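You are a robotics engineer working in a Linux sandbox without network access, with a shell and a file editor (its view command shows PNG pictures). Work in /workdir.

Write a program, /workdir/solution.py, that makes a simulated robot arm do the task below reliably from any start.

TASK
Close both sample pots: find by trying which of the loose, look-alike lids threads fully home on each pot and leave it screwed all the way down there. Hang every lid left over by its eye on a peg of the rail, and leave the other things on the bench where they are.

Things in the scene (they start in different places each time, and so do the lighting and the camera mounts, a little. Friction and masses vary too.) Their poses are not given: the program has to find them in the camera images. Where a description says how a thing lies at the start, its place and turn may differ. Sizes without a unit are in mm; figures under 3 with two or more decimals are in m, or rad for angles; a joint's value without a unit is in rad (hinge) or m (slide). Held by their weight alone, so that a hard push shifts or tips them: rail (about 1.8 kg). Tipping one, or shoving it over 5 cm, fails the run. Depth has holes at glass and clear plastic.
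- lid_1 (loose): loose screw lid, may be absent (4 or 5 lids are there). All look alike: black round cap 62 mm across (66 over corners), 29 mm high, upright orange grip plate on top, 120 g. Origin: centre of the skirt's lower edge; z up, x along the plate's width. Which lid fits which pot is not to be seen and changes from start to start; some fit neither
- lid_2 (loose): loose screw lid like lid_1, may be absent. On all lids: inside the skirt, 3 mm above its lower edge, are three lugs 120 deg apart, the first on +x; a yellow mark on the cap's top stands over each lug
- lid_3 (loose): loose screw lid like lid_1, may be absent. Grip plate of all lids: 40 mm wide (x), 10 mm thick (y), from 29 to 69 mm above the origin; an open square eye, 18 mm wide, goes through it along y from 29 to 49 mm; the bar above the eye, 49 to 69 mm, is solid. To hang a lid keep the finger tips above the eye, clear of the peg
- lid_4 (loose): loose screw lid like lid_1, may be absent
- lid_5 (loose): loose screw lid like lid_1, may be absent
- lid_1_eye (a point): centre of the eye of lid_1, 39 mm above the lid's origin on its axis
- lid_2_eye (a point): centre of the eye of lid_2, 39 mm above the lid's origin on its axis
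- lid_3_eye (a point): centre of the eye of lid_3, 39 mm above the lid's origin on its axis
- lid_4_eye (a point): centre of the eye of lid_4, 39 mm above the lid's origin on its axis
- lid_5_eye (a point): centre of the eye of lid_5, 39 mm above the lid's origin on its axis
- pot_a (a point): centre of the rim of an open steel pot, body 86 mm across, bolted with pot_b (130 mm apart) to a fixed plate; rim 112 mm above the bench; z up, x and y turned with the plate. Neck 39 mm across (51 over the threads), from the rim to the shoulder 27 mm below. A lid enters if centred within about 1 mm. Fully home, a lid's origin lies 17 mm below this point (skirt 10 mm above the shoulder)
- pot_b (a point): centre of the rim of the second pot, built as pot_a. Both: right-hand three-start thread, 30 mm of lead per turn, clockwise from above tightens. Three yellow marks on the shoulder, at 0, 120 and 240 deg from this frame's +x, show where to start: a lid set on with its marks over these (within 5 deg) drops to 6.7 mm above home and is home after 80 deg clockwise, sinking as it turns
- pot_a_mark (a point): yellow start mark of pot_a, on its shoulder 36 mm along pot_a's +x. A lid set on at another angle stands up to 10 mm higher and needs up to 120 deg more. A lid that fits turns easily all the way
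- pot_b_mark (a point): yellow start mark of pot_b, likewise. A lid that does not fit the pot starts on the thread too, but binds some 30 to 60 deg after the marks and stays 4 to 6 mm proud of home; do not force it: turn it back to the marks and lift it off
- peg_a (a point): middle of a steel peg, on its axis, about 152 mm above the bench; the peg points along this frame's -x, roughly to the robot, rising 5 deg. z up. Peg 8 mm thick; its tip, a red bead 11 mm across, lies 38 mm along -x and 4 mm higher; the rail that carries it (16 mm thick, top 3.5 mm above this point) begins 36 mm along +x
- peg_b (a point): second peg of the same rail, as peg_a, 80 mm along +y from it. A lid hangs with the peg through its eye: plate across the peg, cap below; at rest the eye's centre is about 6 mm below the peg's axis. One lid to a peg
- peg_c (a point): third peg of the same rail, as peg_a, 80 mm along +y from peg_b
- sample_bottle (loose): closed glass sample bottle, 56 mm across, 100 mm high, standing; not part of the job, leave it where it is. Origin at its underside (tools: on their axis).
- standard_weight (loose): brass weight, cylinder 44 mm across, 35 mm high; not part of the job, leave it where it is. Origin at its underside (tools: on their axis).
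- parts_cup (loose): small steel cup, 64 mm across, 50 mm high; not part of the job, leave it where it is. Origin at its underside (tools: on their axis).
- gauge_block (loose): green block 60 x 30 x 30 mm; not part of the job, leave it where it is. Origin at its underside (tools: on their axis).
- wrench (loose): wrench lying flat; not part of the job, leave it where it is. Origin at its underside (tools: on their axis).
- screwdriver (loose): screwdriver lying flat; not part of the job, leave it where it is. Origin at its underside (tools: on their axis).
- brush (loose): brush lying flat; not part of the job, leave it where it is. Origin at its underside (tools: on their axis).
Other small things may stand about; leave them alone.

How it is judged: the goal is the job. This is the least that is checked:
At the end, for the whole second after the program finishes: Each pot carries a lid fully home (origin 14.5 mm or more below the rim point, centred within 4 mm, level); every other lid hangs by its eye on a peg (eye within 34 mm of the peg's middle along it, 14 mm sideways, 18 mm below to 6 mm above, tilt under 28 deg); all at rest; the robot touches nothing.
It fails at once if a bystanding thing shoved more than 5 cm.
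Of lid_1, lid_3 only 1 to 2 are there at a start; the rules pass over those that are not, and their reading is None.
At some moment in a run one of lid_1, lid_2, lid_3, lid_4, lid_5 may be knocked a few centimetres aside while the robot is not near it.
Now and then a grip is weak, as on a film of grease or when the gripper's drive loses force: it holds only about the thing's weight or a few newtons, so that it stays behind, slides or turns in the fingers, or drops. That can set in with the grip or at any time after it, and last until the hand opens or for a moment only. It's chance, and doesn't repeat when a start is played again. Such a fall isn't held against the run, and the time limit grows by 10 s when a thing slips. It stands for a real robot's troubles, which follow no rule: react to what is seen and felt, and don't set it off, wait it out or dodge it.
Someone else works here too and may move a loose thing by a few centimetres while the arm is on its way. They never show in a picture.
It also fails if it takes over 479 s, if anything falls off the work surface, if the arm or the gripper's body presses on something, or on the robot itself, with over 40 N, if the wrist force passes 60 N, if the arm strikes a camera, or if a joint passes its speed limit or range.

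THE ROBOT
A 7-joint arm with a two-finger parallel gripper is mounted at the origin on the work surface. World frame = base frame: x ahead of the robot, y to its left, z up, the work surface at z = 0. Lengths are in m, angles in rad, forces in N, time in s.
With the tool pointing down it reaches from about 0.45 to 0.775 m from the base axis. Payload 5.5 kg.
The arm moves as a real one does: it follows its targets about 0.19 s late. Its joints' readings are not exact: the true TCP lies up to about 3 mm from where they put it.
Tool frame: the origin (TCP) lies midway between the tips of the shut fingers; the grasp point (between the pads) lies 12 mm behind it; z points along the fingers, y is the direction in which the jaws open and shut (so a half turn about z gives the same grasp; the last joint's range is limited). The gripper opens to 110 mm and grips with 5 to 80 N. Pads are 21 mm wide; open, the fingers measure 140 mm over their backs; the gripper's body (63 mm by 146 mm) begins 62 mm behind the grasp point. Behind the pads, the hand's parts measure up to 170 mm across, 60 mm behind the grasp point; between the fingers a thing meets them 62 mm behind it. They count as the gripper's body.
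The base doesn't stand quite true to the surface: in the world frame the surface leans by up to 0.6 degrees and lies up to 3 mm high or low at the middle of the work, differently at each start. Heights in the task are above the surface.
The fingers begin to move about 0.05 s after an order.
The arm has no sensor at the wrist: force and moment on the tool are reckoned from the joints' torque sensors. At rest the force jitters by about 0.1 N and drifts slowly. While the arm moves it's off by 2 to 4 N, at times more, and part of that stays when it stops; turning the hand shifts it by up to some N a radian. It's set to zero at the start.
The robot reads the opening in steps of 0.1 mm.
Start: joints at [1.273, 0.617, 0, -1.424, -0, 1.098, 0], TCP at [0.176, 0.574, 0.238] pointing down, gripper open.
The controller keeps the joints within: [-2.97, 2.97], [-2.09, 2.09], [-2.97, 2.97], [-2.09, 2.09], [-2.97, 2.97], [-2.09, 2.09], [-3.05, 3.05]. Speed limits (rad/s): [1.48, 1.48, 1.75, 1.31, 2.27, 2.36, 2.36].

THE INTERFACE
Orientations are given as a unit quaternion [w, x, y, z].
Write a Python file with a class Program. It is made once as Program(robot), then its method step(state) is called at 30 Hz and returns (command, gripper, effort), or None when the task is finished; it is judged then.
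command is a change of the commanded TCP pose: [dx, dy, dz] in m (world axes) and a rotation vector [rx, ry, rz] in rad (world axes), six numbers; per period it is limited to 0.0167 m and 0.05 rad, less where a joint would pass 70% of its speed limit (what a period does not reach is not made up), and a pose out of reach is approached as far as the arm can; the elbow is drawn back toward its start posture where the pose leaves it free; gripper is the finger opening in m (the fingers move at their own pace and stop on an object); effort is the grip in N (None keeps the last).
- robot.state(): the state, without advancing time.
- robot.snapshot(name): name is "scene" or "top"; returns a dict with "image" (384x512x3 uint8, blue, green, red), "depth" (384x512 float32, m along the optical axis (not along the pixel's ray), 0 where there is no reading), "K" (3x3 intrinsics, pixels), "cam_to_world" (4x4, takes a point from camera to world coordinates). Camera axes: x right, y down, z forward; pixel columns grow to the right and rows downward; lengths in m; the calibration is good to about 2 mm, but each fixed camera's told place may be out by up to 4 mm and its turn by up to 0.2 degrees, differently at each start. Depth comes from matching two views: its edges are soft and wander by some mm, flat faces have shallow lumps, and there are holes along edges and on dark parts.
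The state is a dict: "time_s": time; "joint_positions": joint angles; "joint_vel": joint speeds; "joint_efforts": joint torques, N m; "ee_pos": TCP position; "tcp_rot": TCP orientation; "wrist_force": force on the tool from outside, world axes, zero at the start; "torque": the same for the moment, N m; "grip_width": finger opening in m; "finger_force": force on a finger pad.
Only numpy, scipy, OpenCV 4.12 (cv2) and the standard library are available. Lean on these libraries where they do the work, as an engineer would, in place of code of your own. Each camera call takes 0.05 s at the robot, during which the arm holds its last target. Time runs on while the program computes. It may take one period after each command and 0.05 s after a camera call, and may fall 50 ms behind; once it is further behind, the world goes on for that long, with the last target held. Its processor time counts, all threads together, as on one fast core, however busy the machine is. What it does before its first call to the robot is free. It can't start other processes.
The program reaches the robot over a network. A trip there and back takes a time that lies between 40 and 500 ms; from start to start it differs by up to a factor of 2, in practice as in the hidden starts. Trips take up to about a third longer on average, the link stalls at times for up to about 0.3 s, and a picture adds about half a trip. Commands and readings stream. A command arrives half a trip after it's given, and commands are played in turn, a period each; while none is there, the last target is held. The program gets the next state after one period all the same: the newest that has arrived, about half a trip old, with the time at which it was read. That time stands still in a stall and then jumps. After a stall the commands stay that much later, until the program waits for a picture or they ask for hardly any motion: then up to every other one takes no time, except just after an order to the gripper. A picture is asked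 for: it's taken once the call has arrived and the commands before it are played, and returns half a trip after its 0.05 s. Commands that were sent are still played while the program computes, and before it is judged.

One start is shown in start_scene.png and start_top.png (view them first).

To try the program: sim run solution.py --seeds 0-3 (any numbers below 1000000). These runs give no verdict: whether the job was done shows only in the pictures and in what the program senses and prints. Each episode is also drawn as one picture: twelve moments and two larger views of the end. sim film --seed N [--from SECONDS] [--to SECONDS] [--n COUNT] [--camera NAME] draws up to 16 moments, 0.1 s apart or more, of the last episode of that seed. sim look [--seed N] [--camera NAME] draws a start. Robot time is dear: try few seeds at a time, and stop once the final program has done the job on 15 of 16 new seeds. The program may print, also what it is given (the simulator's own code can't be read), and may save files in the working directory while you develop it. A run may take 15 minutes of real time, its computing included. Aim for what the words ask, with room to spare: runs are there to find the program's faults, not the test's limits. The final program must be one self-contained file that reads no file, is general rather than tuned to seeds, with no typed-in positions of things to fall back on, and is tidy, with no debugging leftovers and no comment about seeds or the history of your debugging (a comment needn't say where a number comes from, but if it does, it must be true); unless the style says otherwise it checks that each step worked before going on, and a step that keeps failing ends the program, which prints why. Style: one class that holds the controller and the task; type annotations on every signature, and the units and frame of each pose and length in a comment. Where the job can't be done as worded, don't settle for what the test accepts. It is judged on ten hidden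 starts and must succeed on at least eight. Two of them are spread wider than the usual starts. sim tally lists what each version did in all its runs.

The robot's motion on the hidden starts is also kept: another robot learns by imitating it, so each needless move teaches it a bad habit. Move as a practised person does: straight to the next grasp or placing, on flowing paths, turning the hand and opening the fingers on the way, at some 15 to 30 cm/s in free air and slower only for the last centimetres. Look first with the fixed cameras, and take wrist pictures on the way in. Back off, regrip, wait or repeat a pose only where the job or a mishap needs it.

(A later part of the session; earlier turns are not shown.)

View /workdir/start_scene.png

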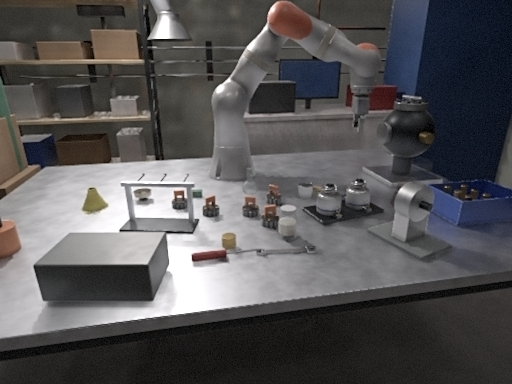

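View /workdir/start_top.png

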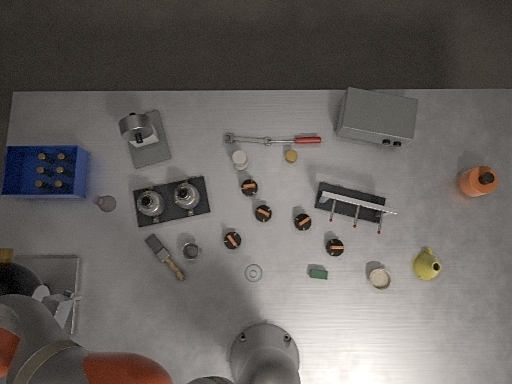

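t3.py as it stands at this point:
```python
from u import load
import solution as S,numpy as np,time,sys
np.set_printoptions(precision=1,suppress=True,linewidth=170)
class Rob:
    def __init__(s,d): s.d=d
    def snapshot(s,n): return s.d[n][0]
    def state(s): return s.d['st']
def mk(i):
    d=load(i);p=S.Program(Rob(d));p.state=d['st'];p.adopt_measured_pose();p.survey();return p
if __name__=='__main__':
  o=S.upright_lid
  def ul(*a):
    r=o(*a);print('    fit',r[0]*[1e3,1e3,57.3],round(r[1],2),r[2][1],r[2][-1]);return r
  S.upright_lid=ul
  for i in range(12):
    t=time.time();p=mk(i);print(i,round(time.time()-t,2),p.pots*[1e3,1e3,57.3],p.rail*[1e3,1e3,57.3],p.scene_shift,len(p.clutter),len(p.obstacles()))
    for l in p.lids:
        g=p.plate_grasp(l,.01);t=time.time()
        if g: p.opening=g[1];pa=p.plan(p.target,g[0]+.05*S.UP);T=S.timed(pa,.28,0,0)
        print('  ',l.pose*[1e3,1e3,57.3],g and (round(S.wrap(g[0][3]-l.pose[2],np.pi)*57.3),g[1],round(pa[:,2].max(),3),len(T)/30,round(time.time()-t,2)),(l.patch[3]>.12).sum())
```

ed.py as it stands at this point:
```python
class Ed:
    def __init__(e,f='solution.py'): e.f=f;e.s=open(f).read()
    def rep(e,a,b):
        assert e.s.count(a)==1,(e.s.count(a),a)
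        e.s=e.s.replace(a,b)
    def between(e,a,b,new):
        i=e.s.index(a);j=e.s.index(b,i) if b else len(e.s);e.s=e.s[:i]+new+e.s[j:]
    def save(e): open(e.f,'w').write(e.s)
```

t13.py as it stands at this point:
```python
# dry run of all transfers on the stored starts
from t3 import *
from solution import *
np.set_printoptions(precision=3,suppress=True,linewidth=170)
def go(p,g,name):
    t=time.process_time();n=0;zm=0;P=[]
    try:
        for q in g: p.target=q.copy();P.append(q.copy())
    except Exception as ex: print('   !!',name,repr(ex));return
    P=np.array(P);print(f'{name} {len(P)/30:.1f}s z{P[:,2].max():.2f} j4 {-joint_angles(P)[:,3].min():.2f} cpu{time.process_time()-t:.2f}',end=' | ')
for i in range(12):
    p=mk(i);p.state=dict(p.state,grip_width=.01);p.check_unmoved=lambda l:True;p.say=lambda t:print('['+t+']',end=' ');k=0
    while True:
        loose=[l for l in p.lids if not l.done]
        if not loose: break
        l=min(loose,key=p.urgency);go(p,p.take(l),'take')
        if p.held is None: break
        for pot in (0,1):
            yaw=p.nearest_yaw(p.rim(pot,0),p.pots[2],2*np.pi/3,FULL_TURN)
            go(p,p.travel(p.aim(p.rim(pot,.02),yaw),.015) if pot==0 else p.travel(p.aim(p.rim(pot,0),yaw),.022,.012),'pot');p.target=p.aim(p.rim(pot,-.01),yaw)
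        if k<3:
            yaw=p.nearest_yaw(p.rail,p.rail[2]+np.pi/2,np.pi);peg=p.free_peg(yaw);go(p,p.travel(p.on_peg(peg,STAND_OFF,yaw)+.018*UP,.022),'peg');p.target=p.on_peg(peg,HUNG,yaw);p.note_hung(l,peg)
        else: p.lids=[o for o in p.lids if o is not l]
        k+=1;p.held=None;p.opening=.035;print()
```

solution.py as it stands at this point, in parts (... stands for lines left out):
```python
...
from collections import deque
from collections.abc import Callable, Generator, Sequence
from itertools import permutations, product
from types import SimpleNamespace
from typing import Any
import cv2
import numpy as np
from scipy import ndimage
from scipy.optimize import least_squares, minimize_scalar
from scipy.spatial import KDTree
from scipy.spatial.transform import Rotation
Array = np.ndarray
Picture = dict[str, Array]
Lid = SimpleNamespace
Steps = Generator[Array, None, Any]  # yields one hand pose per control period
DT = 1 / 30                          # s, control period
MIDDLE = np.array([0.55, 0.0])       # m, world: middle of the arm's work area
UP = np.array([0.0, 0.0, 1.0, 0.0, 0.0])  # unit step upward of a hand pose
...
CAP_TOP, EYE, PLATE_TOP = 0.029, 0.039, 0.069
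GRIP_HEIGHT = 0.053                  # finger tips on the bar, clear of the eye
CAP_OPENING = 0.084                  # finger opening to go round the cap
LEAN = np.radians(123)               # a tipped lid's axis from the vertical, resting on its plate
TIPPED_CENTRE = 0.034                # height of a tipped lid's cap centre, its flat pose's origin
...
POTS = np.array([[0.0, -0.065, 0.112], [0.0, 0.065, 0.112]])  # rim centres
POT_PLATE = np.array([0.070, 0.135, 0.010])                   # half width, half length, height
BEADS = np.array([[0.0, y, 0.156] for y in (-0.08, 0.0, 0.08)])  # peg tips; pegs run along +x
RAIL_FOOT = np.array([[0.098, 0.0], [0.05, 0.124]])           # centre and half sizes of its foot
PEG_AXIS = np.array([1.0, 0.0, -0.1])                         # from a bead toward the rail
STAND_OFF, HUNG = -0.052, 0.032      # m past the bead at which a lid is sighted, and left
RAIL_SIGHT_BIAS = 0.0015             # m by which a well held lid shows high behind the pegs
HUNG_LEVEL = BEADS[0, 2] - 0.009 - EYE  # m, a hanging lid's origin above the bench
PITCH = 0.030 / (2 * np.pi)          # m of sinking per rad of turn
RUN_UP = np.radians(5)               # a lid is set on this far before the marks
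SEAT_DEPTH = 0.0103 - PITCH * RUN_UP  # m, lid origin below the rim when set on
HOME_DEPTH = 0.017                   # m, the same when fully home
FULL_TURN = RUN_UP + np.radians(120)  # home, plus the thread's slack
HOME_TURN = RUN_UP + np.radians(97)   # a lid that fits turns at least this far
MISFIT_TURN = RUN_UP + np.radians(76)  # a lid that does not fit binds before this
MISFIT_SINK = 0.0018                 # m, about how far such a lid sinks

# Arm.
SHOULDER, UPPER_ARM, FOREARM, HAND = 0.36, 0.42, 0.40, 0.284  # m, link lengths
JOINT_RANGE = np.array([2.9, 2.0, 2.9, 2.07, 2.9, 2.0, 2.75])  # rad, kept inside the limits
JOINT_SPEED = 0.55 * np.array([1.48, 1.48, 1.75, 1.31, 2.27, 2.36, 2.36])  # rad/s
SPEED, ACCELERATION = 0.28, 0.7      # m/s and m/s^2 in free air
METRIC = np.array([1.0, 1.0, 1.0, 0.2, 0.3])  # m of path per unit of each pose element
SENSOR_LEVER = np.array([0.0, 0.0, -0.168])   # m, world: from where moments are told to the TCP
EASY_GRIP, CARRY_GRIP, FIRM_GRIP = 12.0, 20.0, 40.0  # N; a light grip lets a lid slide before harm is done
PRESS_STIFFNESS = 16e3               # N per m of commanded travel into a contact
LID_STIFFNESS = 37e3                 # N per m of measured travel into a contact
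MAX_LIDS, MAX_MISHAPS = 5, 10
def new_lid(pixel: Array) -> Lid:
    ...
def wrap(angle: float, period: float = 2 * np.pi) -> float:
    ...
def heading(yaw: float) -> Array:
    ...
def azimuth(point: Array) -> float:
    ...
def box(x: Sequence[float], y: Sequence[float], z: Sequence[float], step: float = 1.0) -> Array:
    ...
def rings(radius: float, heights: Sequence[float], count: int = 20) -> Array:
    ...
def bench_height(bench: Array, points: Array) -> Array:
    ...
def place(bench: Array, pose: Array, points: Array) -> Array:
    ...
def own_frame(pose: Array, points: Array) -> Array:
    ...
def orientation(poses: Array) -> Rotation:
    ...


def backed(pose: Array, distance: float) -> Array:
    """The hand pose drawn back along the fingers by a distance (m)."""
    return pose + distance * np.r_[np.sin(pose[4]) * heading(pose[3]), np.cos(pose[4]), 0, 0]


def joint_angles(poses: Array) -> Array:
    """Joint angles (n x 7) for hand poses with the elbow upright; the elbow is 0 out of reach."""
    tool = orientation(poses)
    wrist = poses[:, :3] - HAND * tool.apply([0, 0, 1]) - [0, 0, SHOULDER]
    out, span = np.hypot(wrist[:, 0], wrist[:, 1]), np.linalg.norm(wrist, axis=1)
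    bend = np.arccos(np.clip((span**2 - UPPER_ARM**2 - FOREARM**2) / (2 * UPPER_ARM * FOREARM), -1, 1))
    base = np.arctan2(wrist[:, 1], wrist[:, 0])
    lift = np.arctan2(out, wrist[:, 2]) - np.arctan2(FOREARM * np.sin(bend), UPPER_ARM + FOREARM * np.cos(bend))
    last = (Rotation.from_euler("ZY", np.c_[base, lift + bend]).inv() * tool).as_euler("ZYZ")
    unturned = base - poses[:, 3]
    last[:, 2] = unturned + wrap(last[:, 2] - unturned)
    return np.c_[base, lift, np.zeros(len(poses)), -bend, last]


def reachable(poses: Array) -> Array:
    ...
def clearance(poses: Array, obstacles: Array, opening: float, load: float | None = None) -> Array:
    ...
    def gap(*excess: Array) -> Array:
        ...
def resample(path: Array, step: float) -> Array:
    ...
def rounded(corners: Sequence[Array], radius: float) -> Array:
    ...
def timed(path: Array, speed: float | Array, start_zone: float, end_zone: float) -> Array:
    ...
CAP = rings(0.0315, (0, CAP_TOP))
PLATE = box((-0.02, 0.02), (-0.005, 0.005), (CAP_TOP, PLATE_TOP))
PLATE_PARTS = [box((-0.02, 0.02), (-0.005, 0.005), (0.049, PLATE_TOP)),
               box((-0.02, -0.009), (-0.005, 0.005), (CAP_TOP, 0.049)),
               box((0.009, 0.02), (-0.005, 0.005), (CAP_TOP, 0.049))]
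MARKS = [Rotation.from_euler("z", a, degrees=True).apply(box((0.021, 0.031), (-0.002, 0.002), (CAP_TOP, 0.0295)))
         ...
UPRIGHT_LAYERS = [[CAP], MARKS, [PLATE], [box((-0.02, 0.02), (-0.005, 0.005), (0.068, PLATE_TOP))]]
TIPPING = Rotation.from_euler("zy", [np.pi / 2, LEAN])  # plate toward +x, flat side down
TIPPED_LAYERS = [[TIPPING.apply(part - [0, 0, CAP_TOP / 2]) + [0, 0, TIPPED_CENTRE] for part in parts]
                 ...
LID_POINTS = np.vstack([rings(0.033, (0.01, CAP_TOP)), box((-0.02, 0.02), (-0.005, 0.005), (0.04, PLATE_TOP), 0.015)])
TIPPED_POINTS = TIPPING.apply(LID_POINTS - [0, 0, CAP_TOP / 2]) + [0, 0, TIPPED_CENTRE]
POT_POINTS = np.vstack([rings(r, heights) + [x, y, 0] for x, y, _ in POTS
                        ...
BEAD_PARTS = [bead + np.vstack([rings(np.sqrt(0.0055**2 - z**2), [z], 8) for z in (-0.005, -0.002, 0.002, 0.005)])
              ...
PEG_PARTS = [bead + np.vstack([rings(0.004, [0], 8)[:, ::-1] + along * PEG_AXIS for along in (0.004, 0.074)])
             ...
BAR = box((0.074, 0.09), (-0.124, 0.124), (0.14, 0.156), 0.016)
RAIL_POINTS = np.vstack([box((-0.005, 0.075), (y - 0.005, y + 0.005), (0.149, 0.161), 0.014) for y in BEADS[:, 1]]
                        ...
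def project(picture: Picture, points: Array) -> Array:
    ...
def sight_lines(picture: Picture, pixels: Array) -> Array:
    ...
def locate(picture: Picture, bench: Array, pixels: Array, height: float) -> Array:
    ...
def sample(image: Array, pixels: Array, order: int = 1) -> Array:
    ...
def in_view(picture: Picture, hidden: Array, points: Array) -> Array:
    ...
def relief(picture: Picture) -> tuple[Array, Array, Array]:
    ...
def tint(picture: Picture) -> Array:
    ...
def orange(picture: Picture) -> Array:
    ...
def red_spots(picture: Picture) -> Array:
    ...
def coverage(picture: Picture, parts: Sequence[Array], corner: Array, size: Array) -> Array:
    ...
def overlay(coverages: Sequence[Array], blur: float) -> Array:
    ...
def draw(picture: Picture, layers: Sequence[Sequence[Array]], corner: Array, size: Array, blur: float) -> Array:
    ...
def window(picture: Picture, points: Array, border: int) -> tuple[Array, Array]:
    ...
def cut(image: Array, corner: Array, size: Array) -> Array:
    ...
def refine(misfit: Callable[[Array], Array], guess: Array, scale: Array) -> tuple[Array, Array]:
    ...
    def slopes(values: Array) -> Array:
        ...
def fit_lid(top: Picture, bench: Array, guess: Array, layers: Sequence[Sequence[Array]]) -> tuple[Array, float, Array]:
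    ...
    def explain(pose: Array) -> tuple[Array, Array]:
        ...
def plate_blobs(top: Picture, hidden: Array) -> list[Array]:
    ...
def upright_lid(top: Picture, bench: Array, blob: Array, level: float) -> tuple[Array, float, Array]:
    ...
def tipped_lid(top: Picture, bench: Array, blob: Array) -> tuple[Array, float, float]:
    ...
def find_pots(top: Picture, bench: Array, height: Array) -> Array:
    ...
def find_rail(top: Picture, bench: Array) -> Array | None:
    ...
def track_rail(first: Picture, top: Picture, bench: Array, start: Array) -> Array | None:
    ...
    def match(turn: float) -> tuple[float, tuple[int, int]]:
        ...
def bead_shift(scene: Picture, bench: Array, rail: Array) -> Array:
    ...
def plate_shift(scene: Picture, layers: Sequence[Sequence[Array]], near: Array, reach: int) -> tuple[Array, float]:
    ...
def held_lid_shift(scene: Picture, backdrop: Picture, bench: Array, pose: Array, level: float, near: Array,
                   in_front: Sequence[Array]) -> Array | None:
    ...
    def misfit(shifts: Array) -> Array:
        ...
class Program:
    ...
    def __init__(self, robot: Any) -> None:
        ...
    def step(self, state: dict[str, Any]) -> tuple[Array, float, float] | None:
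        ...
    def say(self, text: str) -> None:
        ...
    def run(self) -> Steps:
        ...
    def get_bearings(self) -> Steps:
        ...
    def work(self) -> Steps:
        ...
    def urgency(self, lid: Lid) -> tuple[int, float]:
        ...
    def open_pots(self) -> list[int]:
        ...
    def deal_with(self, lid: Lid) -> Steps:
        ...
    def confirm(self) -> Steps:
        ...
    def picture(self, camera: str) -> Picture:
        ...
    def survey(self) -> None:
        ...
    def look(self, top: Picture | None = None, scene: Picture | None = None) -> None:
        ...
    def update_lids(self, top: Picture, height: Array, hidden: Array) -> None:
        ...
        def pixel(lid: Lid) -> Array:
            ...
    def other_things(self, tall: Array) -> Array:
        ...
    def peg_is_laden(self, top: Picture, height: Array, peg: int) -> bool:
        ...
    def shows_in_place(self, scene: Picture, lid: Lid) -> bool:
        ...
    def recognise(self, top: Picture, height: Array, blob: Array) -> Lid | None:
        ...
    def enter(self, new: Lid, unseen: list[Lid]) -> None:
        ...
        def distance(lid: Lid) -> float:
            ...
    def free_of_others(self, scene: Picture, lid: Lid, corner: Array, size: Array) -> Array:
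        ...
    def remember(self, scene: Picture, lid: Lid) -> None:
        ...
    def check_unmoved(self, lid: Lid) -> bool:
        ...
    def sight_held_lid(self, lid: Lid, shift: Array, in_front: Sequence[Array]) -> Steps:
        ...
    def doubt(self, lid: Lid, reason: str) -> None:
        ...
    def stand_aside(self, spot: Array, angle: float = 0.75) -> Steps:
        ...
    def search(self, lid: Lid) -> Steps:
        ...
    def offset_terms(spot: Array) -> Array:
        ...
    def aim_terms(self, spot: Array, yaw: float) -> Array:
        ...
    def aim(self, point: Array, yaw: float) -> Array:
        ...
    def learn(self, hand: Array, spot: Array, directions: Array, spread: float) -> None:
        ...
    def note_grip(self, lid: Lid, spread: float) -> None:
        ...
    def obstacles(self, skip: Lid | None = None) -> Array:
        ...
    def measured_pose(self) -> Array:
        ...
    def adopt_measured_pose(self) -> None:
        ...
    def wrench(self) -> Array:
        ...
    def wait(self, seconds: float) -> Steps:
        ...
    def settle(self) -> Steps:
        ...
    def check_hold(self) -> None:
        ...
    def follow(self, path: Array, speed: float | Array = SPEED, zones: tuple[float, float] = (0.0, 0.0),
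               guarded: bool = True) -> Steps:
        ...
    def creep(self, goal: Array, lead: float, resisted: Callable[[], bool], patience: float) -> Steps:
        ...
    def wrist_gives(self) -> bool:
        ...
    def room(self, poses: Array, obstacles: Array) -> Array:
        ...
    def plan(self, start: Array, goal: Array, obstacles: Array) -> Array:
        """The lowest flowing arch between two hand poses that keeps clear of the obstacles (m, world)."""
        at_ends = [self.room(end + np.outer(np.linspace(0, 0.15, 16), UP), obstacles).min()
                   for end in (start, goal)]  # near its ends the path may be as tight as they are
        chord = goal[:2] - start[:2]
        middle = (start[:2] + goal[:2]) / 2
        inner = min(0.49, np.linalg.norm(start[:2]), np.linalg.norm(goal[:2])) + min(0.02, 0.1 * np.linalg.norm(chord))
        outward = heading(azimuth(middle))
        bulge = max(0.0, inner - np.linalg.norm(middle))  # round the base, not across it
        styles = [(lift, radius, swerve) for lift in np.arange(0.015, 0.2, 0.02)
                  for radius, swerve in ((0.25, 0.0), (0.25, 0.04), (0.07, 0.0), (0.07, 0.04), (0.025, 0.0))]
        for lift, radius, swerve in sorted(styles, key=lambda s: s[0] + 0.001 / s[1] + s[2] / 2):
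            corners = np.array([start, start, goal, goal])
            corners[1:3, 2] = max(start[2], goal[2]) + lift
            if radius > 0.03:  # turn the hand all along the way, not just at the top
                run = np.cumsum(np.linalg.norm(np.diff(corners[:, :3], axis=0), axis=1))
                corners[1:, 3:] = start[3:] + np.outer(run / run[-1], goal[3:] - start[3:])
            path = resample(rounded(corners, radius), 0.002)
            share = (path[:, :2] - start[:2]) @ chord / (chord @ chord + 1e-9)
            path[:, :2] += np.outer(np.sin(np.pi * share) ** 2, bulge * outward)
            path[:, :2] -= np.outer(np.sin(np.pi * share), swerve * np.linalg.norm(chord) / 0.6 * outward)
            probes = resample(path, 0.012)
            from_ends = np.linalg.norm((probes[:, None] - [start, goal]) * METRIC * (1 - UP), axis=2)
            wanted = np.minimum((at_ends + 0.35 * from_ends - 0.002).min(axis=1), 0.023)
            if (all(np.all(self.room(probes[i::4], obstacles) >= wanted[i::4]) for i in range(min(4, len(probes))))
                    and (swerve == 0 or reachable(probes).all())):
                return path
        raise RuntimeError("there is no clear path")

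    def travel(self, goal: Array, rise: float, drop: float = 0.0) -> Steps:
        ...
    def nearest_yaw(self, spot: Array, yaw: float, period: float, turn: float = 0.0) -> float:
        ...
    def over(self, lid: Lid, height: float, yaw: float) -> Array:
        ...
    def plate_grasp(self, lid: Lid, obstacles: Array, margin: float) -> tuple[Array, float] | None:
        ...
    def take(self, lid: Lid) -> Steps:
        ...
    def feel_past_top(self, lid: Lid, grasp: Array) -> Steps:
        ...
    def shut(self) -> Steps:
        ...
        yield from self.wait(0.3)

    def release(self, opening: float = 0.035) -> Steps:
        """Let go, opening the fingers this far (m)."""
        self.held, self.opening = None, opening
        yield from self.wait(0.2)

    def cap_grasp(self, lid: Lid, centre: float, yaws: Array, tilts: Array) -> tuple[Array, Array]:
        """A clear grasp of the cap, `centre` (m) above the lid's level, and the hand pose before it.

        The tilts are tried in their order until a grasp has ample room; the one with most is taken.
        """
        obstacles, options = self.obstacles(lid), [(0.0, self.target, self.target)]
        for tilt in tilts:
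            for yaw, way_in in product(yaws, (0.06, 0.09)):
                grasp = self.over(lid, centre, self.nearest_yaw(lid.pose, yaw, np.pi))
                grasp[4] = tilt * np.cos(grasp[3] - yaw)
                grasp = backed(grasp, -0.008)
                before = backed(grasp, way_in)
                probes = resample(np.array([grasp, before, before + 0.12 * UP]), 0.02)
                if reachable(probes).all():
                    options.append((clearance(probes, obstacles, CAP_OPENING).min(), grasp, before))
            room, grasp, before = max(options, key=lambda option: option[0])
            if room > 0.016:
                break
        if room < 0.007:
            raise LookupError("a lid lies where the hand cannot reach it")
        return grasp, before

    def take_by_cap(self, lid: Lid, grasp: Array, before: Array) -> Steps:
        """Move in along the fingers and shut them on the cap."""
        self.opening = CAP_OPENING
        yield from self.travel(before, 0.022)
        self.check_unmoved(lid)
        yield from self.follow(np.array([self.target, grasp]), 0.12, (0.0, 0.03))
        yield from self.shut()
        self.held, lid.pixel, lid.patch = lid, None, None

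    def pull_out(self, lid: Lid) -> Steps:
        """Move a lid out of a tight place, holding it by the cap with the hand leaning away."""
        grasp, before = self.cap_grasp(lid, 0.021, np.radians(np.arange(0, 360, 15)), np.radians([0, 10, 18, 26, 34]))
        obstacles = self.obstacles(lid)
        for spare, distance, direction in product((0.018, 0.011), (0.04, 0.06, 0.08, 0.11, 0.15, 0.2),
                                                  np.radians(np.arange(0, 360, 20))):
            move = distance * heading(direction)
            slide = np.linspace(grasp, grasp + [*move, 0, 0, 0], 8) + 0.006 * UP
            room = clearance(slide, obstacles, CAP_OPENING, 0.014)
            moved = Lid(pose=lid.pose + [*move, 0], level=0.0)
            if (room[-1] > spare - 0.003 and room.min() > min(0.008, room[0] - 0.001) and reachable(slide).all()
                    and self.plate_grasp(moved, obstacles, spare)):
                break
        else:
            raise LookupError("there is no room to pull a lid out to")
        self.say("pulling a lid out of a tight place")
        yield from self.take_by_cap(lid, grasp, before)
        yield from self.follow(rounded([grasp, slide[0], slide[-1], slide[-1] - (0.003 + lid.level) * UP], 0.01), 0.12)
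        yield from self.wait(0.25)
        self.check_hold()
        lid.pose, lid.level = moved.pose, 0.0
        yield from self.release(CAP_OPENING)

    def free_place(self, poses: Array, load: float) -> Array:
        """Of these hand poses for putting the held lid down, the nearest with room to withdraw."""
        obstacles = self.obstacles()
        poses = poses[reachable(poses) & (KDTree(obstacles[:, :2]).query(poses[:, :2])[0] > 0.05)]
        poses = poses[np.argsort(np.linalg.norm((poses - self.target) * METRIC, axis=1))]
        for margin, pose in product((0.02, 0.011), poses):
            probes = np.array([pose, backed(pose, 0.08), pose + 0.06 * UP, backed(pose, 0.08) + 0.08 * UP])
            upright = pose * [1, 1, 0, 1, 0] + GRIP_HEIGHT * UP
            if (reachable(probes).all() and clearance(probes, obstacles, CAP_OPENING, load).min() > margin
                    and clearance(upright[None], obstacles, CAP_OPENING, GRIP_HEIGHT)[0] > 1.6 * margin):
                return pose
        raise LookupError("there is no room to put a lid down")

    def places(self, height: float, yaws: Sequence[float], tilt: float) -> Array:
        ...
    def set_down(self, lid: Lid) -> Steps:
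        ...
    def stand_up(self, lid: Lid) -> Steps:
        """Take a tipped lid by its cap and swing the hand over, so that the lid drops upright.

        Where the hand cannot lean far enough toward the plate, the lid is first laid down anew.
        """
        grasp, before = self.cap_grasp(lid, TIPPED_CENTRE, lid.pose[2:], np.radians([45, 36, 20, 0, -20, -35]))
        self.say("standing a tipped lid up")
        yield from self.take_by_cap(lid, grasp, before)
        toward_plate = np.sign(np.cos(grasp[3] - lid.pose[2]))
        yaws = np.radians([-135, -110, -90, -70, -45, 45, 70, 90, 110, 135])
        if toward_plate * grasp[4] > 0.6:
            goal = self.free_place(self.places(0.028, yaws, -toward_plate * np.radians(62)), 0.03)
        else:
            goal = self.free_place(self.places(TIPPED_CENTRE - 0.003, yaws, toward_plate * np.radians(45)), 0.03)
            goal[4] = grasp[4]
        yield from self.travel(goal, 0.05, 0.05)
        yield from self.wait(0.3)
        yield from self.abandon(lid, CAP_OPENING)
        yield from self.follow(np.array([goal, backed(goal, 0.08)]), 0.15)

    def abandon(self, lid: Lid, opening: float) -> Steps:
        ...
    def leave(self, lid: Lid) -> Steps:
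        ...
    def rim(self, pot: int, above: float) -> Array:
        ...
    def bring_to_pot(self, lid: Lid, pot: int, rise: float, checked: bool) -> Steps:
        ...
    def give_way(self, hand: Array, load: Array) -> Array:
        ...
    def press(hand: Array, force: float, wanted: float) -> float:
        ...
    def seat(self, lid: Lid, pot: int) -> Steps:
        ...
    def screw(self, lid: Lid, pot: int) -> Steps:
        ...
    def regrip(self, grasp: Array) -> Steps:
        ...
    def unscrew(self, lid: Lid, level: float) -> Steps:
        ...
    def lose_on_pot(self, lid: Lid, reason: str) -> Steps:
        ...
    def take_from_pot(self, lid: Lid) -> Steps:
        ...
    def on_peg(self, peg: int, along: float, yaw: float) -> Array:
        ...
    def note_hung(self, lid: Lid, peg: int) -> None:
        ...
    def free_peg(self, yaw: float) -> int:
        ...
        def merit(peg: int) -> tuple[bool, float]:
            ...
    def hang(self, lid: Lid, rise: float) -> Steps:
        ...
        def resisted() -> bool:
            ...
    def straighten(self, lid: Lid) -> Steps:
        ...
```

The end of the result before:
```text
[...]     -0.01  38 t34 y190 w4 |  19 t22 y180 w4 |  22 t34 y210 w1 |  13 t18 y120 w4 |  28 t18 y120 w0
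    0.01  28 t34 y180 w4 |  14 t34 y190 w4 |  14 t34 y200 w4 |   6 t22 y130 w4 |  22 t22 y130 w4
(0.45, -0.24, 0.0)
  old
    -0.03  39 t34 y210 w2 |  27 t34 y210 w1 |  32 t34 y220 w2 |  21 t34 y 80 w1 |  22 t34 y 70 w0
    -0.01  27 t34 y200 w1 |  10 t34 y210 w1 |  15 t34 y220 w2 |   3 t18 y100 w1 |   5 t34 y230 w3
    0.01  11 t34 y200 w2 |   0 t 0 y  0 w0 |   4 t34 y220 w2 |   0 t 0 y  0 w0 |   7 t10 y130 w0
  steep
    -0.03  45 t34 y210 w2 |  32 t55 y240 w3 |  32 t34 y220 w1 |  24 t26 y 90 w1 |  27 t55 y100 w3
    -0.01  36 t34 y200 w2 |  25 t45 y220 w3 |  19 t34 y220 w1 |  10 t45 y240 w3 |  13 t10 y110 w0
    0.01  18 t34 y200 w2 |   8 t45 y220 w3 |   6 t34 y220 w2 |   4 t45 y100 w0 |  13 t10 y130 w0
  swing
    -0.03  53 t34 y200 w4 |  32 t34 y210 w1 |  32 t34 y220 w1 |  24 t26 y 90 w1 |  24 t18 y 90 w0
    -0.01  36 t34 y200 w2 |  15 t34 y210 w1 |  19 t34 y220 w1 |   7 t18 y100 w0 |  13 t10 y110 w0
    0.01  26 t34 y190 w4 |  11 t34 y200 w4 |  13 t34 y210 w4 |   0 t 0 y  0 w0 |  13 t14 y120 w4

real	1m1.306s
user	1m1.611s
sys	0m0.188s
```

```bash
cd /workdir && cat > t25.py <<'EOF'
from t3 import *
from solution import *
p=mk(25);l=p.lids[2];p.lids=[l];p.note_hung(h:=new_lid(None),0);p.lids.append(h)
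ob=p.obstacles(l)
c=p.clutter;c=c[np.linalg.norm(c[:,:2]-l.pose[:2],axis=1)<.25];print(np.unique(c[:,2]),len(c))
R=[]
for op,off,tilt,yaw in product((.084,.078),(0,.006),np.radians([10,14,18,22,26,34,45,55,65]),np.radians(np.arange(0,360,10))):
    g=p.over(l,.022,p.nearest_yaw(l.pose,yaw,np.pi));s=np.cos(g[3]-yaw);g[4]=tilt*s;g=backed(g,-.008);g[:2]+=off*heading(yaw)
    if not reachable(g[None])[0]: continue
    ways=[backed(g,.06),backed(g,.09),backed(g,.13),g+np.r_[.06*heading(yaw),.015,0,0],g+np.r_[.1*heading(yaw),.015,0,0],g+np.r_[.06*heading(yaw),.005,0,-s*.2]]
    for k,w in enumerate(ways):
        pr=resample(np.array([g,w,w+.12*UP]),.02)
        if reachable(pr).all(): R.append((op,off,round(np.degrees(tilt)),round(np.degrees(yaw)),k,round(clearance(pr,ob,op).min()*1e3),round(clearance(g[None],ob,op)[0]*1e3)))
for op,off in product((.084,.078),(0,.006)):
    print(op,off,[r[2:] for r in sorted([r for r in R if r[:2]==(op,off)],key=lambda r:-r[5])[:10]])
top=p.first_top
im=top['image'].copy()
for q in project(top,p.clutter): cv2.circle(im,tuple(np.round(q).astype(int)),0,(255,0,0),-1)
cv2.imwrite('pics/z.png',cv2.resize(im,None,fx=2.5,fy=2.5))
EOF
time python3 t25.py
```

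View /workdir/pics/z.png

```text
   0.0 s  4 lids found
[0. 0. 0.] 100
0.084 0 [(45, 230, 2, 8, 8), (22, 120, 5, 7, 7), (26, 110, 5, 7, 7), (22, 110, 1, 5, 5), (22, 110, 2, 5, 5), (22, 110, 5, 5, 5), (14, 170, 0, 3, 3), (14, 170, 5, 3, 3), (18, 140, 5, 3, 3), (22, 100, 1, 3, 3)]
0.084 0.006 [(22, 120, 5, 11, 11), (26, 110, 5, 10, 10), (22, 110, 1, 9, 9), (22, 110, 5, 9, 9), (45, 230, 2, 9, 10), (18, 130, 5, 7, 7), (14, 160, 5, 6, 6), (14, 170, 5, 6, 9), (34, 100, 0, 6, 6), (34, 100, 1, 6, 6)]
0.078 0 [(45, 230, 2, 9, 10), (26, 110, 5, 8, 8), (22, 120, 5, 7, 7), (22, 110, 1, 5, 5), (22, 110, 2, 5, 5), (22, 110, 5, 5, 5), (26, 100, 1, 5, 5), (26, 100, 2, 5, 5), (26, 100, 3, 5, 5), (26, 100, 4, 5, 5)]
0.078 0.006 [(22, 120, 5, 12, 12), (22, 110, 1, 10, 10), (22, 110, 5, 10, 10), (26, 110, 5, 10, 10), (14, 170, 5, 9, 9), (45, 230, 2, 9, 10), (18, 130, 5, 7, 7), (22, 100, 1, 7, 7), (22, 100, 2, 7, 7), (22, 100, 3, 7, 7)]

real	0m8.012s
user	0m8.350s
sys	0m0.168s
```

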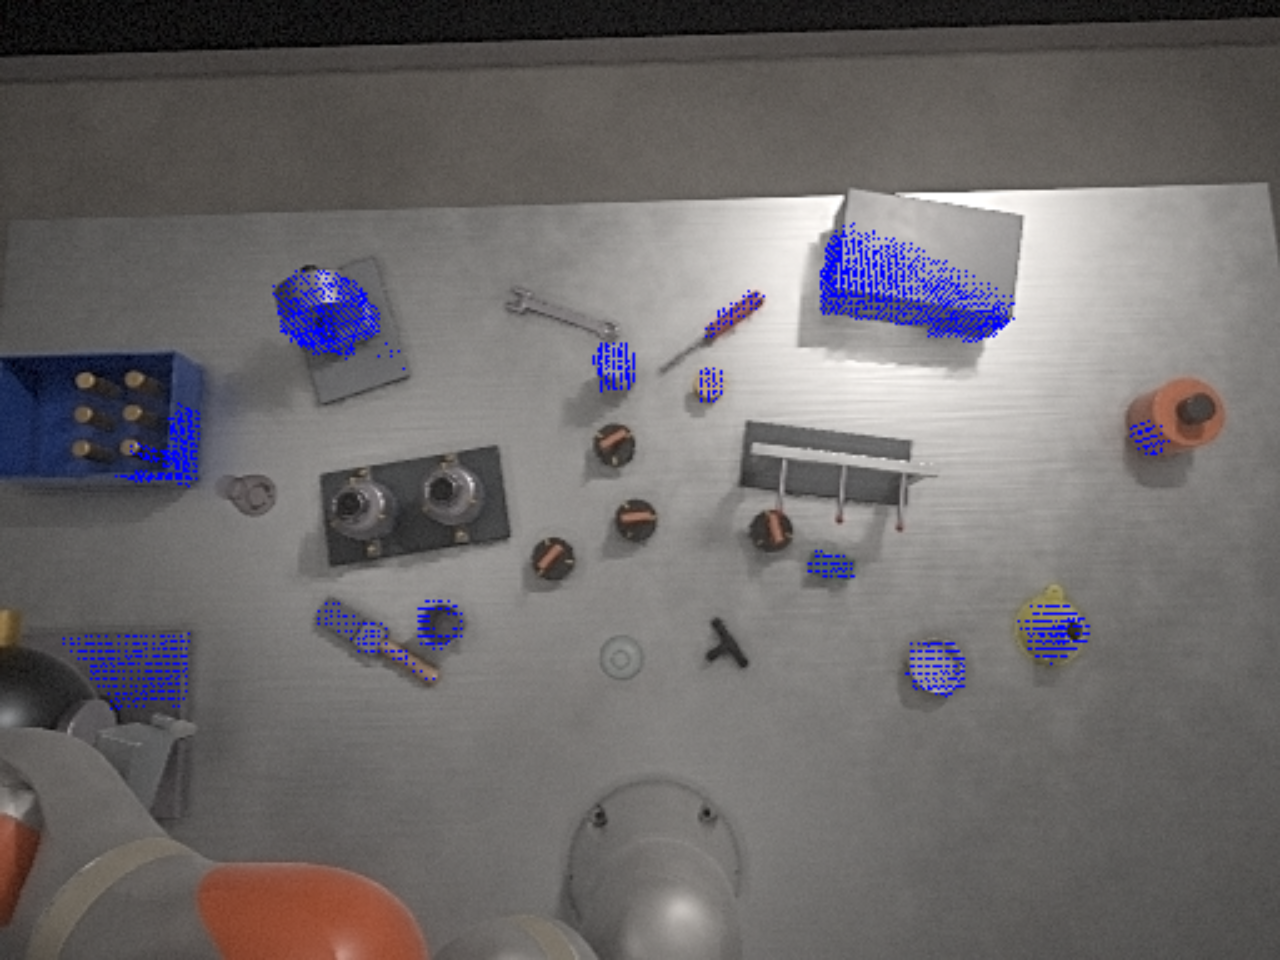

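```bash
cd /workdir && cat > p15.py <<'EOF'
from ed import Ed
e=Ed()
s=open('solution.py').read()
a=s.index("    def cap_grasp(");b=s.index("    def take_by_cap(")
e.rep(s[a:b],'''    def cap_grasp(self, lid: Lid, centre: float, yaws: Array, tilts: Array,
                  shortfalls: Sequence[float]) -> tuple[Array, Array]:
        """The best grasp of the cap, `centre` (m) above the lid's level, and the hand pose before it.

        The wrist leans toward one of the yaws by one of the tilts, and the pads stop short of the
        cap's middle by one of the shortfalls (m). Given room, the first tilt and no shortfall are best.
        """
        obstacles, ample, grasps, costs = self.obstacles(lid), 0.02, [], []
        for yaw in yaws:
            square = self.over(lid, centre, self.nearest_yaw(lid.pose, yaw, np.pi))
            for tilt, short in product(tilts, shortfalls):
                grasps.append(backed(square + [*(short * heading(yaw)), 0, 0, tilt * np.cos(square[3] - yaw)], -0.008))
                costs.append(0.006 * abs(tilt - tilts[0]) + 0.3 * short + 0.0003 * abs(square[3] - self.target[3]))
        grasps, costs = np.array(grasps), np.array(costs)
        bounds = np.minimum(clearance(grasps, obstacles, CAP_OPENING), ample) * reachable(grasps) - costs
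        best, best_merit = None, -1.0
        for i in np.argsort(-bounds):
            if bounds[i] <= best_merit:
                break
            for way_in in (0.06, 0.09, 0.13) if bounds[i] + costs[i] > 0.006 else ():
                before = backed(grasps[i], way_in)
                probes = resample(np.array([grasps[i], before, before + 0.12 * UP]), 0.015)
                room = min(clearance(probes, obstacles, CAP_OPENING).min(), ample) * reachable(probes).all()
                if room > 0.006 and room - costs[i] > best_merit:
                    best, best_merit = (grasps[i], before), room - costs[i]
        if best is None:
            raise LookupError("a lid lies where the hand cannot reach it")
        return best

''')
e.rep('''        grasp, before = self.cap_grasp(lid, 0.021, np.radians(np.arange(0, 360, 15)), np.radians([0, 10, 18, 26, 34]))
''','''        yaws, tilts = np.radians(np.arange(0, 360, 6)), np.radians(np.arange(0, 52, 3))
        grasp, before = self.cap_grasp(lid, 0.022, yaws, tilts, (0.0, 0.006))
''')
e.rep('''        grasp, before = self.cap_grasp(lid, TIPPED_CENTRE, lid.pose[2:], np.radians([45, 36, 20, 0, -20, -35]))
''','''        tilts = np.radians([45, 36, 20, 0, -20, -35])
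        grasp, before = self.cap_grasp(lid, TIPPED_CENTRE, lid.pose[2:], tilts, (0.0,))
''')
e.save()
EOF
python3 p15.py; cat > t26.py <<'EOF'
from t3 import *
from solution import *
import solution as S,copy
p=mk(25);l=p.lids[2];p.lids=[l];p.state=dict(p.state,grip_width=.01);p.check_unmoved=lambda l:True;p.say=lambda t:None
t0=p.target.copy()
oc=p.cap_grasp;info={}
def cg(*a):
    t=time.process_time();g,b=oc(*a);ob=p.obstacles(l)
    info['s']=f"{clearance(resample(np.array([g,b,b+.12*UP]),.005),ob,CAP_OPENING).min()*1e3:2.0f} t{abs(g[4])*57.3:2.0f} y{(g[3]+np.pi*(g[4]<0))*57.3%360:3.0f}";return g,b
p.cap_grasp=cg
def run():
    p.target=np.r_[.5,.25,.17,.4,0];p.held=None;info['s']='plate       ';t=time.process_time();P=[];st=l.pose.copy()
    try:
        for q in p.take(l): p.target=q.copy();P.append(q.copy())
    except Exception as ex: return info['s']+' !'+str(ex)[:12]
    j=joint_angles(np.array(P));return info['s']+f" m{np.linalg.norm(l.pose-st)*1e3:3.0f} c{time.process_time()-t:.1f} e{-j[:,3].min():.2f}"
print(run())
p.note_hung(h:=new_lid(None),0);p.lids.append(h)
for clutter in (p.clutter,np.zeros((0,3))):
  p.clutter=clutter
  for rail in [(0.468,-0.256,-0.13),(0.464,-0.283,0.088),(0.45,-0.24,0.0),(0.586,-.26,-.258)][:1 if len(clutter) else 4]:
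    p.rail=np.array(rail);p.note_hung(h,0);print(rail)
    for x in (-.04,-.025,-.01,.005):
        row=[]
        for y in (-.04,0,.04,.08,.12):
            l.pose=np.r_[place(p.bench,p.rail,[x,y,0])[:2],1.5];row.append(f'{run():28}')
        print('   ',f'{x:6}','|'.join(row))
EOF
time python3 t26.py
```

```text
   0.0 s  4 lids found
16 t39 y216 !there is no 
(0.468, -0.256, -0.13)
     -0.04 plate        !a lid lies w  |plate        !a lid lies w  |19 t51 y 72 m 60 c0.3 e2.10 |22 t24 y 96 m 40 c0.3 e2.06 |plate        m  0 c0.0 e1.94
    -0.025 plate        !a lid lies w  |plate        !a lid lies w  |17 t30 y216 !there is no    |19 t24 y102 m 60 c0.4 e2.06 |21 t12 y132 m 40 c0.2 e2.07 
     -0.01 12 t21 y168 m110 c0.3 e2.07 | 8 t18 y168 m150 c0.3 e2.06 |15 t33 y210 !there is no    |11 t18 y120 m 60 c0.4 e2.07 |20 t15 y132 m 40 c0.2 e2.06 
     0.005  8 t30 y186 m150 c0.5 e2.09 |plate        !a lid lies w  | 7 t30 y204 !there is no    |10 t42 y216 !there is no    |21 t15 y126 m 40 c0.2 e2.02 
(0.468, -0.256, -0.13)
     -0.04 21 t12 y180 m 60 c0.2 e2.06 |24 t15 y180 m 80 c0.2 e2.06 |23 t12 y180 m150 c0.2 e2.07 |22 t24 y 96 m 40 c0.2 e2.06 |plate        m  0 c0.0 e1.94
    -0.025 20 t18 y174 m 80 c0.2 e2.08 |18 t15 y174 m110 c0.3 e2.06 |21 t30 y210 m110 c0.2 e2.11 |19 t24 y102 m 60 c0.2 e2.06 |21 t12 y132 m 40 c0.1 e2.07 
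     -0.01 20 t39 y198 m110 c0.2 e2.07 |13 t18 y168 m150 c0.2 e2.07 |15 t33 y210 m150 c0.2 e2.09 |11 t18 y120 m 60 c0.2 e2.07 |20 t15 y132 m 40 c0.1 e2.06 
     0.005 17 t45 y198 m150 c0.2 e2.09 |plate        !a lid lies w  | 7 t30 y204 !there is no    |10 t42 y216 !there is no    |21 t15 y126 m 40 c0.1 e2.02 
(0.464, -0.283, 0.088)
     -0.04 22 t12 y192 m 60 c0.2 e1.99 |24 t15 y192 m 60 c0.2 e2.06 |23 t12 y192 m 60 c0.2 e2.08 |25 t33 y222 m 60 c0.2 e2.10 |plate        m  0 c0.0 e1.99
    -0.025 21 t18 y186 m 80 c0.2 e2.08 |20 t18 y186 m 60 c0.2 e2.03 |21 t18 y192 m110 c0.2 e2.04 |24 t36 y216 m 80 c0.2 e2.13 |20 t33 y228 m150 c0.4 e2.14 
     -0.01 23 t27 y180 m 80 c0.3 e2.09 |20 t27 y186 m 80 c0.3 e2.12 |23 t30 y204 m110 c0.2 e2.05 |18 t39 y216 m110 c0.2 e2.15 |21 t33 y222 m110 c0.2 e2.15 
     0.005 20 t36 y186 m110 c0.2 e2.10 |20 t42 y198 m150 c0.3 e2.09 |20 t36 y204 m110 c0.3 e2.12 |14 t42 y216 m150 c0.3 e2.14 |16 t12 y132 m 40 c0.2 e2.08 
(0.45, -0.24, 0.0)
     -0.04 23 t12 y186 m 60 c0.3 e2.05 |18 t12 y186 m 80 c0.2 e2.08 |23 t27 y222 m 80 c0.2 e2.11 |20 t30 y 84 m 60 c0.2 e2.04 |plate        m  0 c0.0 e2.05
    -0.025 21 t18 y180 m110 c0.2 e2.05 |21 t39 y210 m110 c0.2 e2.16 |21 t33 y222 m110 c0.2 e2.13 |16 t27 y 90 m 60 c0.1 e2.08 |17 t15 y 78 m 40 c0.1 e2.01 
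     -0.01 21 t39 y204 m110 c0.2 e2.08 |10 t15 y180 m150 c0.2 e2.07 |16 t33 y216 m110 c0.2 e2.13 | 8 t45 y240 m200 c0.2 e2.09 |14 t 9 y114 m 40 c0.1 e2.07 
     0.005 18 t42 y198 m110 c0.2 e2.11 |plate        !a lid lies w  | 7 t33 y216 m150 c0.2 e2.10 | 7 t42 y228 m200 c0.2 e2.14 |13 t12 y120 m 40 c0.1 e2.07 
(0.586, -0.26, -0.258)
     -0.04 20 t12 y174 m 60 c0.2 e1.84 |22 t15 y174 m 60 c0.2 e1.90 |22 t12 y174 m 60 c0.2 e1.89 |25 t15 y174 m 40 c0.1 e1.80 |plate        m  0 c0.0 e1.65
    -0.025 23 t18 y162 m 60 c0.2 e1.86 |23 t21 y168 m 80 c0.2 e2.00 |20 t18 y174 m 60 c0.2 e1.91 |23 t21 y174 m 60 c0.2 e1.86 |20 t12 y132 m 40 c0.1 e1.71 
     -0.01 22 t27 y162 m 80 c0.2 e1.98 |20 t24 y162 m110 c0.2 e2.06 |23 t24 y168 m 80 c0.2 e2.00 |20 t24 y168 m 60 c0.2 e1.91 |21 t15 y120 m 40 c0.1 e1.70 
     0.005 23 t39 y168 m150 c0.2 e2.01 |22 t30 y162 m200 c0.2 e1.96 |20 t30 y168 m200 c0.2 e1.98 |20 t33 y174 m200 c0.3 e2.05 |21 t21 y138 m 40 c0.1 e1.75 

real	0m23.369s
user	0m23.112s
sys	0m0.808s
```

```bash
cd /workdir && cat > p16.py <<'EOF'
from ed import Ed
e=Ed()
s=open('solution.py').read()
a=s.index("    def pull_out(");b=s.index("    def free_place(")
e.rep(s[a:b],'''    def way_out(self, lid: Lid, grasp: Array) -> Array | None:
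        """The shortest level move (x, y in m) from a grasp of the cap to where the plate can be grasped."""
        obstacles = self.obstacles(lid)
        for spare, distance, direction in product((0.018, 0.011), (0.04, 0.06, 0.08, 0.11, 0.15, 0.2),
                                                  np.radians(np.arange(0, 360, 15))):
            move = distance * heading(direction)
            slide = np.linspace(grasp, grasp + [*move, 0, 0, 0], 10) + 0.006 * UP
            if not reachable(slide).all():
                continue
            room = clearance(slide, obstacles, CAP_OPENING, 0.014)
            if (room[-1] > spare - 0.003 and room.min() > min(0.008, room[0] - 0.001)
                    and self.plate_grasp(Lid(pose=lid.pose + [*move, 0], level=0.0), obstacles, spare)):
                return move
        return None

    def pull_out(self, lid: Lid) -> Steps:
        """Move a lid out of a tight place, holding it by the cap with the hand leaning away."""
        yaws, tilts = np.radians(np.arange(0, 360, 6)), np.radians(np.arange(0, 52, 3))
        for _ in range(8):
            grasp, before = self.cap_grasp(lid, 0.022, yaws, tilts, (0.0, 0.006))
            move = self.way_out(lid, grasp)
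            if move is not None:
                break
            yaws = yaws[np.abs(wrap(yaws - grasp[3] - np.pi * (grasp[4] < 0))) > 0.25]  # lean another way
        else:
            raise LookupError("there is no room to pull a lid out to")
        self.say("pulling a lid out of a tight place")
        yield from self.take_by_cap(lid, grasp, before)
        end = grasp + [*move, 0.003 - lid.level, 0, 0]
        yield from self.follow(rounded([grasp, grasp + 0.006 * UP, end + (0.003 + lid.level) * UP, end], 0.01), 0.12)
        yield from self.wait(0.25)
        self.check_hold()
        lid.pose, lid.level = lid.pose + [*move, 0], 0.0
        yield from self.release(CAP_OPENING)

''')
e.rep('''def joint_angles(poses: Array) -> Array:
    """Joint angles (n x 7) for hand poses with the elbow upright; the elbow is 0 out of reach."""
    tool = orientation(poses)
    wrist = poses[:, :3] - HAND * tool.apply([0, 0, 1]) - [0, 0, SHOULDER]
''','''def wrist_points(poses: Array) -> Array:
    """The wrist's centre (m, world axes, from the shoulder) for each hand pose."""
    return poses[:, :3] - HAND * orientation(poses).apply([0, 0, 1]) - [0, 0, SHOULDER]


def within_fold(poses: Array) -> Array:
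    """The hand poses, moved away from the base wherever the elbow could not fold far enough."""
    wrist = wrist_points(poses)
    least = np.sqrt(np.maximum(FOLDED**2 - wrist[:, 2] ** 2, 0))
    outward = np.maximum(least / np.hypot(wrist[:, 0], wrist[:, 1]) - 1, 0)
    return poses + np.pad(wrist[:, :2] * outward[:, None], ((0, 0), (0, 3)))


def joint_angles(poses: Array) -> Array:
    """Joint angles (n x 7) for hand poses with the elbow upright; the elbow is 0 out of reach."""
    tool, wrist = orientation(poses), wrist_points(poses)
''')
e.rep('''JOINT_RANGE = np''','''FOLDED = 0.419                       # m, least distance from shoulder to wrist
JOINT_RANGE = np''')
e.rep('''            probes = resample(path, 0.012)
            from_ends''','''            path = within_fold(path)
            probes = resample(path, 0.012)
            from_ends''')
e.save()
EOF
python3 p16.py; python3 -c "
import numpy as np;print(np.sqrt(.42**2+.4**2+2*.42*.4*np.cos([2.07,2.09])))"; python3 t26.py; python3 t13.py | grep -c '!!'
```

```text
[0.41898434 0.41192296]
   0.0 s  4 lids found
 8 t27 y108 m110 c0.7 e2.06
(0.468, -0.256, -0.13)
     -0.04 plate        !a lid lies w  |plate        !a lid lies w  |19 t51 y 72 m 60 c0.3 e2.07 |22 t24 y 96 m 40 c0.2 e2.07 |plate        m  0 c0.0 e1.94
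    -0.025 plate        !a lid lies w  |plate        !a lid lies w  |16 t45 y 78 m110 c0.6 e1.87 |19 t24 y102 m 60 c0.3 e2.06 |21 t12 y132 m 40 c0.2 e2.07 
     -0.01 12 t21 y168 m110 c0.3 e2.07 | 8 t18 y168 m150 c0.3 e2.05 | 6 t18 y180 !a lid lies w   |11 t18 y120 m 60 c0.4 e2.07 |20 t15 y132 m 40 c0.2 e2.06 
     0.005  8 t30 y186 m150 c0.3 e2.07 |plate        !a lid lies w  | 7 t30 y204 !a lid lies w   |10 t42 y216 !a lid lies w   |21 t15 y126 m 40 c0.3 e2.02 
(0.468, -0.256, -0.13)
     -0.04 21 t12 y180 m 60 c0.2 e2.06 |24 t15 y180 m 60 c0.2 e2.07 |23 t12 y180 m110 c0.3 e2.07 |22 t24 y 96 m 40 c0.3 e2.07 |plate        m  0 c0.0 e1.94
    -0.025 20 t18 y174 m110 c0.4 e2.05 |18 t15 y174 m150 c0.3 e2.05 |21 t30 y210 !there is no    |19 t24 y102 m 60 c0.2 e2.06 |21 t12 y132 m 40 c0.1 e2.07 
     -0.01 20 t39 y198 m110 c0.3 e2.07 |13 t18 y168 m150 c0.4 e2.06 |15 t33 y210 m110 c0.4 e2.07 |11 t18 y120 m 60 c0.3 e2.07 |20 t15 y132 m 40 c0.2 e2.06 
     0.005 17 t45 y198 m150 c0.4 e2.07 |plate        !a lid lies w  | 7 t30 y204 m150 c0.4 e2.07 |10 t42 y216 m200 c0.4 e2.07 |21 t15 y126 m 40 c0.2 e2.02 
(0.464, -0.283, 0.088)
     -0.04 22 t12 y192 m 60 c0.3 e1.98 |24 t15 y192 m 60 c0.3 e2.06 |23 t12 y192 m 80 c0.3 e2.07 |25 t33 y222 !there is no    |plate        m  0 c0.0 e1.99
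    -0.025 21 t18 y186 m 60 c0.3 e2.02 |20 t18 y186 m 80 c0.4 e2.07 |21 t18 y192 m 80 c0.3 e2.07 |24 t36 y216 m 80 c0.3 e2.07 |20 t33 y228 m110 c0.2 e2.07 
     -0.01 23 t27 y180 !there is no    |20 t27 y186 m110 c0.3 e2.06 |23 t30 y204 m110 c0.4 e2.06 |18 t39 y216 m150 c0.4 e2.07 |21 t33 y222 m110 c0.3 e2.07 
     0.005 20 t36 y186 m110 c0.3 e2.07 |20 t42 y198 m110 c0.2 e2.07 |20 t36 y204 m150 c0.3 e2.07 |14 t42 y216 m150 c0.2 e2.07 |16 t12 y132 m 40 c0.1 e2.06 
(0.45, -0.24, 0.0)
     -0.04 23 t12 y186 m 60 c0.2 e2.06 |18 t12 y186 m 80 c0.2 e2.06 |23 t27 y222 m 80 c0.2 e2.07 |20 t30 y 84 m 60 c0.2 e2.04 |plate        m  0 c0.0 e2.05
    -0.025 21 t18 y180 m110 c0.3 e2.07 |21 t39 y210 m110 c0.3 e2.07 |21 t33 y222 m110 c0.2 e2.07 |16 t27 y 90 m 60 c0.1 e2.05 |17 t15 y 78 m 40 c0.1 e2.00 
     -0.01 21 t39 y204 m110 c0.3 e2.07 |10 t15 y180 m150 c0.3 e2.06 |16 t33 y216 !there is no    | 8 t45 y240 m200 c0.3 e2.07 |14 t 9 y114 m 40 c0.2 e2.07 
     0.005 18 t42 y198 m110 c0.2 e2.07 |plate        !a lid lies w  | 7 t33 y216 m150 c0.2 e2.07 | 7 t42 y228 m150 c0.2 e2.07 |13 t12 y120 m 40 c0.1 e2.07 
(0.586, -0.26, -0.258)
     -0.04 20 t12 y174 m 60 c0.2 e1.84 |22 t15 y174 m 60 c0.2 e1.90 |22 t12 y174 m 60 c0.2 e1.89 |25 t15 y174 m 40 c0.1 e1.80 |plate        m  0 c0.0 e1.65
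    -0.025 23 t18 y162 m 60 c0.2 e1.86 |23 t21 y168 m 60 c0.2 e1.95 |20 t18 y174 m 60 c0.2 e1.91 |23 t21 y174 m 60 c0.2 e1.86 |20 t12 y132 m 40 c0.1 e1.71 
     -0.01 22 t27 y162 m 80 c0.3 e2.01 |20 t24 y162 m 80 c0.3 e2.01 |23 t24 y168 m 80 c0.4 e2.02 |20 t24 y168 m 60 c0.3 e1.91 |21 t15 y120 m 40 c0.2 e1.70 
     0.005 23 t39 y168 m150 c0.3 e2.01 |22 t30 y162 m150 c0.4 e2.02 |20 t30 y168 m150 c0.4 e2.04 |20 t33 y174 m200 c0.3 e2.00 |21 t21 y138 m 40 c0.2 e1.75 
0
```

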